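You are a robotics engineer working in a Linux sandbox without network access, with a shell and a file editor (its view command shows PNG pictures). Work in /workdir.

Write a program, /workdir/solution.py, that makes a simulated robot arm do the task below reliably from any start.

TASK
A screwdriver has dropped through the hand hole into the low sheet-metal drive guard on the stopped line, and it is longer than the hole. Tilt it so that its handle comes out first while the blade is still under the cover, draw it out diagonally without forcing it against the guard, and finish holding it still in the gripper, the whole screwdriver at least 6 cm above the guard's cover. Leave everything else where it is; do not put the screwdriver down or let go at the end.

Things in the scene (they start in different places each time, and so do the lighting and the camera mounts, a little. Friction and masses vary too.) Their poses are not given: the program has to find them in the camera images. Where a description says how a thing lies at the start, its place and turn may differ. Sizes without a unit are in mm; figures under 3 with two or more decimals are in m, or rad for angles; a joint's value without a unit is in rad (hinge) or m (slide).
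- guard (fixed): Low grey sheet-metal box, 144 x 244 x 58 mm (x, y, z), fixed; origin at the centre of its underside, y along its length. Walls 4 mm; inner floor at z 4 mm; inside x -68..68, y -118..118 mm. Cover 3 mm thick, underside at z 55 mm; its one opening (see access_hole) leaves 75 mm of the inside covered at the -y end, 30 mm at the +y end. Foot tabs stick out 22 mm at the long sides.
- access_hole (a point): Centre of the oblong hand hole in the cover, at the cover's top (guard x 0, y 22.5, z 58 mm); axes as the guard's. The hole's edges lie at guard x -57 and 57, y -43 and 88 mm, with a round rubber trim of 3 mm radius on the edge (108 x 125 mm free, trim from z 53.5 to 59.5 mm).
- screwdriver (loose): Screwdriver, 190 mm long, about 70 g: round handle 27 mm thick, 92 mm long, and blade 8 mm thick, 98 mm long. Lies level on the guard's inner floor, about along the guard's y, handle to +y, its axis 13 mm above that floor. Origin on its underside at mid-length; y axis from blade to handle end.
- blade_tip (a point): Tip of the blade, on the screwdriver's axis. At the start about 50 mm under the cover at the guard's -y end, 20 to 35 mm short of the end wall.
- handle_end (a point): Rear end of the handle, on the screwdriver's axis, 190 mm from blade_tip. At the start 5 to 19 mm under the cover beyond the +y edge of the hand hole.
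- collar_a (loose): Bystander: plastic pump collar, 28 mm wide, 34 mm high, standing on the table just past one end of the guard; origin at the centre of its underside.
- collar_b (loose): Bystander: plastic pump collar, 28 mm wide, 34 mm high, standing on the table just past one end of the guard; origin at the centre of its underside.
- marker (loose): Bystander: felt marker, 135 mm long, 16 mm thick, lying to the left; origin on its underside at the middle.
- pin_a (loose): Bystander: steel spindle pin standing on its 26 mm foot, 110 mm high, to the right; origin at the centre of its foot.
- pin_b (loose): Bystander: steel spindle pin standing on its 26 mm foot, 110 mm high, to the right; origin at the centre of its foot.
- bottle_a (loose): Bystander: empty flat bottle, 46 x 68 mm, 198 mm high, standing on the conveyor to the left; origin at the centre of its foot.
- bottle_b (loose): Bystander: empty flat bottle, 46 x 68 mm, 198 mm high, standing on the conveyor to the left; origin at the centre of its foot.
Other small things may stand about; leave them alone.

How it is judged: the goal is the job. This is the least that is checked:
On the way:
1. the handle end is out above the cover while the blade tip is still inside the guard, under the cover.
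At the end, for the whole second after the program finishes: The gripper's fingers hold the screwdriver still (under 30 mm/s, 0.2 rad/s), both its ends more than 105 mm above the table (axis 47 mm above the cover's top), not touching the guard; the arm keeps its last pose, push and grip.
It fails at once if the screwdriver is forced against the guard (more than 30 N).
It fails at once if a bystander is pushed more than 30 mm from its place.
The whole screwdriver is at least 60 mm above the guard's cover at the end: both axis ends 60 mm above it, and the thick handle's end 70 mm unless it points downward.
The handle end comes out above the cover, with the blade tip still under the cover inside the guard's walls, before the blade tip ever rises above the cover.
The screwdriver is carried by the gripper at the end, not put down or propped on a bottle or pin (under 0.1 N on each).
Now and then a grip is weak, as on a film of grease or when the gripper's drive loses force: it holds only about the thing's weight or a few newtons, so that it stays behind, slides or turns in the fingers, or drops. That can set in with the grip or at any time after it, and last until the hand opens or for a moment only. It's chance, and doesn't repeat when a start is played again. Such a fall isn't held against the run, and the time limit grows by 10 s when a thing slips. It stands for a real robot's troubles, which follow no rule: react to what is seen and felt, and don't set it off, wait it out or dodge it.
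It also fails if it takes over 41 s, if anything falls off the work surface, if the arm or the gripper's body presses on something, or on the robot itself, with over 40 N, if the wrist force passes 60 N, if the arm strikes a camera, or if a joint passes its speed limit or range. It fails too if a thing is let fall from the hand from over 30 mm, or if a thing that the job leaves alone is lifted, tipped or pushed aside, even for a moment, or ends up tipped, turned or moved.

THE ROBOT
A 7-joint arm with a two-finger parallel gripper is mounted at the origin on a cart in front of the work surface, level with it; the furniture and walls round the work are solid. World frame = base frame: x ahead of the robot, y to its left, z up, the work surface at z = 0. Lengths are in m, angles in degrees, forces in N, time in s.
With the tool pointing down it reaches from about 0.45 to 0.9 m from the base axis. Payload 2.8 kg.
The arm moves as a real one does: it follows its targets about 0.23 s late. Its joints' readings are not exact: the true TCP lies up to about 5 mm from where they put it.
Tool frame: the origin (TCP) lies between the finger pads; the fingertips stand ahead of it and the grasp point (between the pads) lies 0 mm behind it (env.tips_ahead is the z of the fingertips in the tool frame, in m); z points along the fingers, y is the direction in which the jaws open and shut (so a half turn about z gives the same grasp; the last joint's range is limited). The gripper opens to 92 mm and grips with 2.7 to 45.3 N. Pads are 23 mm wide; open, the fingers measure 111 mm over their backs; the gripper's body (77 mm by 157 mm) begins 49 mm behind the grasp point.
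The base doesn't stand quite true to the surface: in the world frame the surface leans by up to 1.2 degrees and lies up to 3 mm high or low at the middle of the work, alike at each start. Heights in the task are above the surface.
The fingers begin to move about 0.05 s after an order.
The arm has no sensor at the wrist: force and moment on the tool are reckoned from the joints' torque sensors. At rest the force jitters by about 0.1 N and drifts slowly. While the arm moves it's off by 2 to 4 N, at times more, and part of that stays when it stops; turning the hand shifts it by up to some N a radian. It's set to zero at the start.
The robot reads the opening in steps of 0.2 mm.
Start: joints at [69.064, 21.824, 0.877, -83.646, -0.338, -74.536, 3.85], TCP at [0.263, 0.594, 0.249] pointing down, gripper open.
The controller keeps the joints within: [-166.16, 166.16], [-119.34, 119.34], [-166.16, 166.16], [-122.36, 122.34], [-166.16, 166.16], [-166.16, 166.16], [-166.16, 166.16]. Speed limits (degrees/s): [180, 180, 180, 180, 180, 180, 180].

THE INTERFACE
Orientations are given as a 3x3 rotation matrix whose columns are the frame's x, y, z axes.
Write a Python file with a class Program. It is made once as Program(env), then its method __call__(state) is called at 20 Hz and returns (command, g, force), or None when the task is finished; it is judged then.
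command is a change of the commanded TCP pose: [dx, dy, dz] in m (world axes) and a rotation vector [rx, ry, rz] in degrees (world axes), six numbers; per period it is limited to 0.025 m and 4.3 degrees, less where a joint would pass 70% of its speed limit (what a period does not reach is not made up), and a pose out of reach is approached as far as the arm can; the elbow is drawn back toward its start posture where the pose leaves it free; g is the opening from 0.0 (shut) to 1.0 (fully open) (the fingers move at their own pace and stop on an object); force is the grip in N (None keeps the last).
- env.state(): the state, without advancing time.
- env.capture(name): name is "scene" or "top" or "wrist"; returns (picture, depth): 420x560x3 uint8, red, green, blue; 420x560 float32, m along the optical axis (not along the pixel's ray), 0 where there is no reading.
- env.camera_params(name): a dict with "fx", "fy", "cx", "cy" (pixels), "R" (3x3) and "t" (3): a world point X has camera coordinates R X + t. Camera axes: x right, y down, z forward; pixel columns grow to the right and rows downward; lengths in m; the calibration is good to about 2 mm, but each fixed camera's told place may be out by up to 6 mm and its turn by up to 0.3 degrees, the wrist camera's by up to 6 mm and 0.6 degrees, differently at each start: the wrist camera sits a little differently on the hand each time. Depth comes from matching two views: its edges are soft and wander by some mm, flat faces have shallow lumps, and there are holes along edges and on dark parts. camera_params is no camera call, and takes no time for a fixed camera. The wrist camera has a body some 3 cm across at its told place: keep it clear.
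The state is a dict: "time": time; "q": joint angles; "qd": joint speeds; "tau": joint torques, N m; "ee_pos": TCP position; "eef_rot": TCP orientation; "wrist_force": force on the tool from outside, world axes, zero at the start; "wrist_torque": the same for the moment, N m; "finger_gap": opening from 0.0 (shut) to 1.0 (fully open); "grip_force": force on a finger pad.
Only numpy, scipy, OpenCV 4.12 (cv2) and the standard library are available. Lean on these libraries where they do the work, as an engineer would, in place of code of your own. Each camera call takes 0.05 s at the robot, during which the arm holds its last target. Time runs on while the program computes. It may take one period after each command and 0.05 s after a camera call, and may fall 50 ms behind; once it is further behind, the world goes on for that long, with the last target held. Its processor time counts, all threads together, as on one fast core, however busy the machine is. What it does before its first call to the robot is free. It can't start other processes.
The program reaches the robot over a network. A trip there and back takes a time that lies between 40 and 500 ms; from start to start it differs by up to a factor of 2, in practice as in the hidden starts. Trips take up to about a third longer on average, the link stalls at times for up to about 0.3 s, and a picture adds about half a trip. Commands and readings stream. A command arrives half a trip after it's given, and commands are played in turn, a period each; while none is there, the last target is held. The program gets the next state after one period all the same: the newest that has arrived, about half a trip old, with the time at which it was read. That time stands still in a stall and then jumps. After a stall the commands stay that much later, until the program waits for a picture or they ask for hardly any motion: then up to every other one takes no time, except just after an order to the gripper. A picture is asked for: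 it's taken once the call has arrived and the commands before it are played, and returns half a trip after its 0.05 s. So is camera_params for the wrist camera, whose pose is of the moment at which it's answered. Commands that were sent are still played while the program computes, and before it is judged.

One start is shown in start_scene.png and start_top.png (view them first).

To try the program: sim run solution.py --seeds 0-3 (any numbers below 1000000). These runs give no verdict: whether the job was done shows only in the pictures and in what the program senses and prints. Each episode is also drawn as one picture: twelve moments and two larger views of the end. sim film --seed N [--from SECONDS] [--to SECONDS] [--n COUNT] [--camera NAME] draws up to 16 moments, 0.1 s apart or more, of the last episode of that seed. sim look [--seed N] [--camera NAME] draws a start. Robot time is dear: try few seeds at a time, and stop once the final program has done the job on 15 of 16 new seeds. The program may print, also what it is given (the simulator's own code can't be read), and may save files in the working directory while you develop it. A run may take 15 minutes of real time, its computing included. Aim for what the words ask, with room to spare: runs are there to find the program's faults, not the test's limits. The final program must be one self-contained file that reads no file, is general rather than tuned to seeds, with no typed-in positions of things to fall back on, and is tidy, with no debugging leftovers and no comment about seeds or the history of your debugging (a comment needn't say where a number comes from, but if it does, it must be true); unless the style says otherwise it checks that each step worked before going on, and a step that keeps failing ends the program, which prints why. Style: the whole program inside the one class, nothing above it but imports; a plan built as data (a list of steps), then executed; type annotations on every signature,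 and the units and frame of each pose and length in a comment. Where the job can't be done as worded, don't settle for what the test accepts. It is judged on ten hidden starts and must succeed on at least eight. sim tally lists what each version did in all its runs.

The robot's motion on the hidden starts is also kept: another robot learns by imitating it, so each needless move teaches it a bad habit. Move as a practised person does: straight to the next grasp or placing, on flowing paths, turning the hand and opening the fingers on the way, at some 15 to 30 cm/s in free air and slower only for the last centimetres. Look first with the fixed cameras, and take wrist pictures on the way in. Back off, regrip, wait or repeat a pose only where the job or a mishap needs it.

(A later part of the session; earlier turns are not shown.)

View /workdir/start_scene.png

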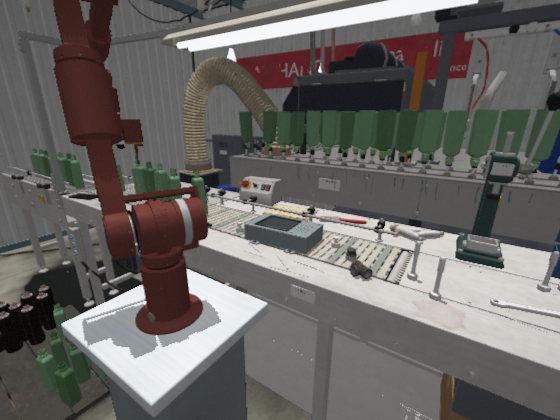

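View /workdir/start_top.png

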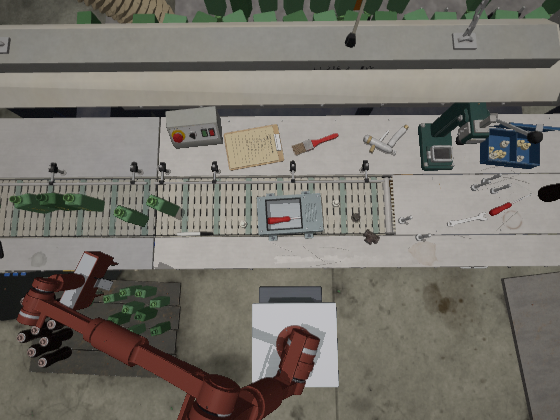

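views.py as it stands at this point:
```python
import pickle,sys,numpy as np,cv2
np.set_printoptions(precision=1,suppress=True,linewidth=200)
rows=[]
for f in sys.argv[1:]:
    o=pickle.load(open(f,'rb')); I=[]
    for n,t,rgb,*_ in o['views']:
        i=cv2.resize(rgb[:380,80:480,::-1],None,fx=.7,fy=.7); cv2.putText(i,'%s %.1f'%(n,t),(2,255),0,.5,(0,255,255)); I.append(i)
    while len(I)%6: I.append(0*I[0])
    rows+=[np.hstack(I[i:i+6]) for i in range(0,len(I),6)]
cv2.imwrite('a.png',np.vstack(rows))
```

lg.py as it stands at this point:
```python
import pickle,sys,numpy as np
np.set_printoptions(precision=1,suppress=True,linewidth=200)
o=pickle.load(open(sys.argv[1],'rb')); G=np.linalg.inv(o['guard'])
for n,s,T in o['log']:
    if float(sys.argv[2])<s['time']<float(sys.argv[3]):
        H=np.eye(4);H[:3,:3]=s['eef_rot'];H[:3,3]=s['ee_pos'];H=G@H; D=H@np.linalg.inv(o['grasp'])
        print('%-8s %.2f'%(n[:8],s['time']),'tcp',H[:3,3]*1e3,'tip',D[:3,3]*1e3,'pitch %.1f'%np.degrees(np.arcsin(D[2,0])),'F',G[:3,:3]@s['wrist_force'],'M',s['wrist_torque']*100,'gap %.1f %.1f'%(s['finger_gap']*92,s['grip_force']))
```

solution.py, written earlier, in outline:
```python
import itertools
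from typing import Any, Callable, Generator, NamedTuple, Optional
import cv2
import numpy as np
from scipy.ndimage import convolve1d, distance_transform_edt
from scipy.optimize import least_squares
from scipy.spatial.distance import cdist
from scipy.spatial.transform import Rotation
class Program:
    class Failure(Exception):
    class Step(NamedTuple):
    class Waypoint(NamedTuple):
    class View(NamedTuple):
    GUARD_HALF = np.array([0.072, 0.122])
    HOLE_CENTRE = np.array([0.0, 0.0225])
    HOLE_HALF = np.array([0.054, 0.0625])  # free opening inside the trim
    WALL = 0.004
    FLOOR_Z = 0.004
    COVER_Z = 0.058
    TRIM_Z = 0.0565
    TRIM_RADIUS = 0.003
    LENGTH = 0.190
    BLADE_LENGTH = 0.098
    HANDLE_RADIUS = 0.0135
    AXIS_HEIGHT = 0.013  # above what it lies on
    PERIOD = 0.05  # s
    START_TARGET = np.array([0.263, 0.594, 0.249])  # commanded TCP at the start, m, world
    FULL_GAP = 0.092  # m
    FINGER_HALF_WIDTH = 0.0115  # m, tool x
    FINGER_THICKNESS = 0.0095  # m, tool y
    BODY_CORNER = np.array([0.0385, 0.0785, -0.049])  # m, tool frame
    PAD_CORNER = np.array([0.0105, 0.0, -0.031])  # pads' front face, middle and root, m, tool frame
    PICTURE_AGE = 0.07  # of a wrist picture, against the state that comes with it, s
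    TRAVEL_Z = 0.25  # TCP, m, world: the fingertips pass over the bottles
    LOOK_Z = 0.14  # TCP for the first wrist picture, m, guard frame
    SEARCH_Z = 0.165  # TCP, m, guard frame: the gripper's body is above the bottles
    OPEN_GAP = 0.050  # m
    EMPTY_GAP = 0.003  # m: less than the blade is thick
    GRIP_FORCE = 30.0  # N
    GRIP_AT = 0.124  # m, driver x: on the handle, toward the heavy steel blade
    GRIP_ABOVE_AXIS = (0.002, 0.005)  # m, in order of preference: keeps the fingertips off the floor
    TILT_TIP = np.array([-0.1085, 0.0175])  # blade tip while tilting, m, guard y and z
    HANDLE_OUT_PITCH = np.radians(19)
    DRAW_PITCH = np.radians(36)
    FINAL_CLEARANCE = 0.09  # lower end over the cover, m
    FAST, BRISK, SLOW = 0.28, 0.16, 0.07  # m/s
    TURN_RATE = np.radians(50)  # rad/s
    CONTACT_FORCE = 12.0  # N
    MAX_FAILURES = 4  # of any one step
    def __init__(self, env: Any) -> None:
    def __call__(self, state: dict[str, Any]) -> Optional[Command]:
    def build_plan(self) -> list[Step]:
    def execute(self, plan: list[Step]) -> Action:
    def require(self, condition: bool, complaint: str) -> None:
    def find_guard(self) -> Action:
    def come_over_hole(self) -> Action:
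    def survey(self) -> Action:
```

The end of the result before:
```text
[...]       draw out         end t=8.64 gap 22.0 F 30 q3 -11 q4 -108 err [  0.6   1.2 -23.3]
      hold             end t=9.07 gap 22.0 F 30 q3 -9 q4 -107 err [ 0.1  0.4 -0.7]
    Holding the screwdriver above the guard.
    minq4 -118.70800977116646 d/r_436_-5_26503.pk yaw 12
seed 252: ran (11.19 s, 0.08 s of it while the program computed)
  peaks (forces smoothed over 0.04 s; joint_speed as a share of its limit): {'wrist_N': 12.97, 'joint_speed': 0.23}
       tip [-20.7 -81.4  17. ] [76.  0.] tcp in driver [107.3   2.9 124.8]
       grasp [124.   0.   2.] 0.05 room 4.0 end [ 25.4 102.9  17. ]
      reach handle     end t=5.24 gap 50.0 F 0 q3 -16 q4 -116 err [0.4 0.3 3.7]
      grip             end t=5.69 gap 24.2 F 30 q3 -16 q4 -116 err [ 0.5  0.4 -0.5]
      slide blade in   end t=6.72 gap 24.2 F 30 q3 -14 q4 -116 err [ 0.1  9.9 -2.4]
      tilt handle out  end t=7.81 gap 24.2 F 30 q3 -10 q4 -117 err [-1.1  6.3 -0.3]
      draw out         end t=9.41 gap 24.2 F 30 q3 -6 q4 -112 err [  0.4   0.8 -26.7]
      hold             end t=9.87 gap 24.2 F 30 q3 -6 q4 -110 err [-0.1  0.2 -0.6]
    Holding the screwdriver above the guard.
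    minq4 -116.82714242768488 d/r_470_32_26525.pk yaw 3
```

```bash
cd /workdir; python3 views.py d/r_470* d/r_436* d/r_460* d/r_419* d/r_413*; python3 lg.py d/r_470* 5.7 8.2 | awk 'NR%2'
python3 - <<'E'
import pickle,numpy as np,glob,cv2
from solution import Program
class Env: tips_ahead=.011
o=pickle.load(open(glob.glob('d/r_470*')[0],'rb')); p=Program(Env()); p.guard=o['guard'];p.mount=o['mount'];p.lens=o['lens']
v=p.View(*o['views'][0][2:]); a=v.rgb[...,::-1].copy(); b=a.copy(); b[p.own_pixels(v)]=(255,0,0); b[p.red_pixels(v)]=(0,255,0); b[p.handle_pixels(v)]=(0,255,255)
cv2.imwrite('b.png',cv2.resize(np.hstack([a[120:360,170:390],b[120:360,170:390]]),None,fx=3,fy=3))
E
```

View /workdir/a.png

View /workdir/b.png

```text
slide bl 5.74 tcp [ 9.9 39.2 20.1] tip [-20.7 -81.4  17. ] pitch 0.0 F [0.9 1.  2.6] M [-3.6 -3.1 14.7] gap 24.2 29.9
slide bl 5.84 tcp [ 9.9 39.2 20. ] tip [-20.7 -81.4  17. ] pitch 0.0 F [1.1 0.9 2.5] M [-3.3 -6.8 14.8] gap 24.2 29.9
slide bl 5.93 tcp [ 9.7 39.2 20. ] tip [-20.9 -81.4  17. ] pitch -0.0 F [1.3 1.1 2.1] M [ -4.9 -14.3  14.5] gap 24.2 29.9
slide bl 6.04 tcp [ 8.8 38.2 20.4] tip [-21.7 -82.4  17.4] pitch 0.0 F [ 0.8  1.3 -0.9] M [-1.4  1.9 14.8] gap 24.2 29.9
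slide bl 6.14 tcp [ 8.5 35.4 21.8] tip [-21.6 -85.3  18.3] pitch 0.2 F [ 0.6  1.1 -1. ] M [-0.6  4.  13.2] gap 24.2 29.9
slide bl 6.24 tcp [ 8.2 31.2 23.2] tip [-21.7 -89.6  19. ] pitch 0.6 F [ 1.2  2.  -1.7] M [-1.2 14.1 26.3] gap 24.2 29.9
slide bl 6.34 tcp [ 8.  26.6 24.5] tip [-21.6 -94.2  19.2] pitch 1.0 F [ 1.5  1.4 -0.8] M [-4.9  5.6 22.5] gap 24.2 29.9
slide bl 6.43 tcp [ 7.6 23.1 25.3] tip [-21.4 -97.8  19. ] pitch 1.5 F [ 1.2  1.8 -0.8] M [ 3.9  6.3 26.8] gap 24.2 29.9
slide bl 6.53 tcp [ 7.9 22.5 26.3] tip [-20.8 -98.4  18.3] pitch 2.3 F [ 1.1  8.9 -1. ] M [119.5  10.3   7.2] gap 24.2 29.8
tilt han 6.78 tcp [ 6.8 21.8 31.6] tip [-20.5 -98.9  17.7] pitch 5.0 F [ 1.  13.8  1.7] M [204.5  -5.6  -6.6] gap 24.2 29.7
tilt han 6.88 tcp [ 6.6 21.7 32.9] tip [-20.4 -98.9  17.7] pitch 5.6 F [ 0.9 14.3  1.7] M [205.9  -1.4  -3.8] gap 24.2 29.7
tilt han 6.95 tcp [ 6.4 21.6 33.8] tip [-20.4 -98.9  17.6] pitch 6.1 F [ 1.2 14.4  1.1] M [199.3   6.    2.7] gap 24.2 29.7
tilt han 6.95 tcp [ 6.4 21.6 33.8] tip [-20.4 -98.9  17.6] pitch 6.1 F [ 1.2 14.4  1.1] M [199.3   6.    2.7] gap 24.2 29.7
tilt han 6.95 tcp [ 6.4 21.6 33.8] tip [-20.4 -98.9  17.6] pitch 6.1 F [ 1.2 14.4  1.1] M [199.3   6.    2.7] gap 24.2 29.7
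tilt han 7.28 tcp [ 5.7 19.3 42.9] tip [-21.  -99.7  17.7] pitch 10.3 F [ 1.  14.1  1.9] M [195.6   9.3   3.9] gap 24.2 29.7
draw out 7.91 tcp [ 3.9 13.3 61.5] tip [ -21.7 -100.5   18. ] pitch 19.0 F [1.3 9.7 0.4] M [129.6  24.6  17.2] gap 24.2 29.8
draw out 8.01 tcp [ 3.9 13.2 61.9] tip [ -21.7 -100.5   18. ] pitch 19.2 F [ 1.4  9.3 -0.3] M [123.5  33.   18.7] gap 24.2 29.8
draw out 8.11 tcp [ 3.9 13.1 62.4] tip [ -21.7 -100.4   18.1] pitch 19.5 F [ 0.7  6.6 -0.9] M [75.  33.9 15.1] gap 24.2 29.8
```

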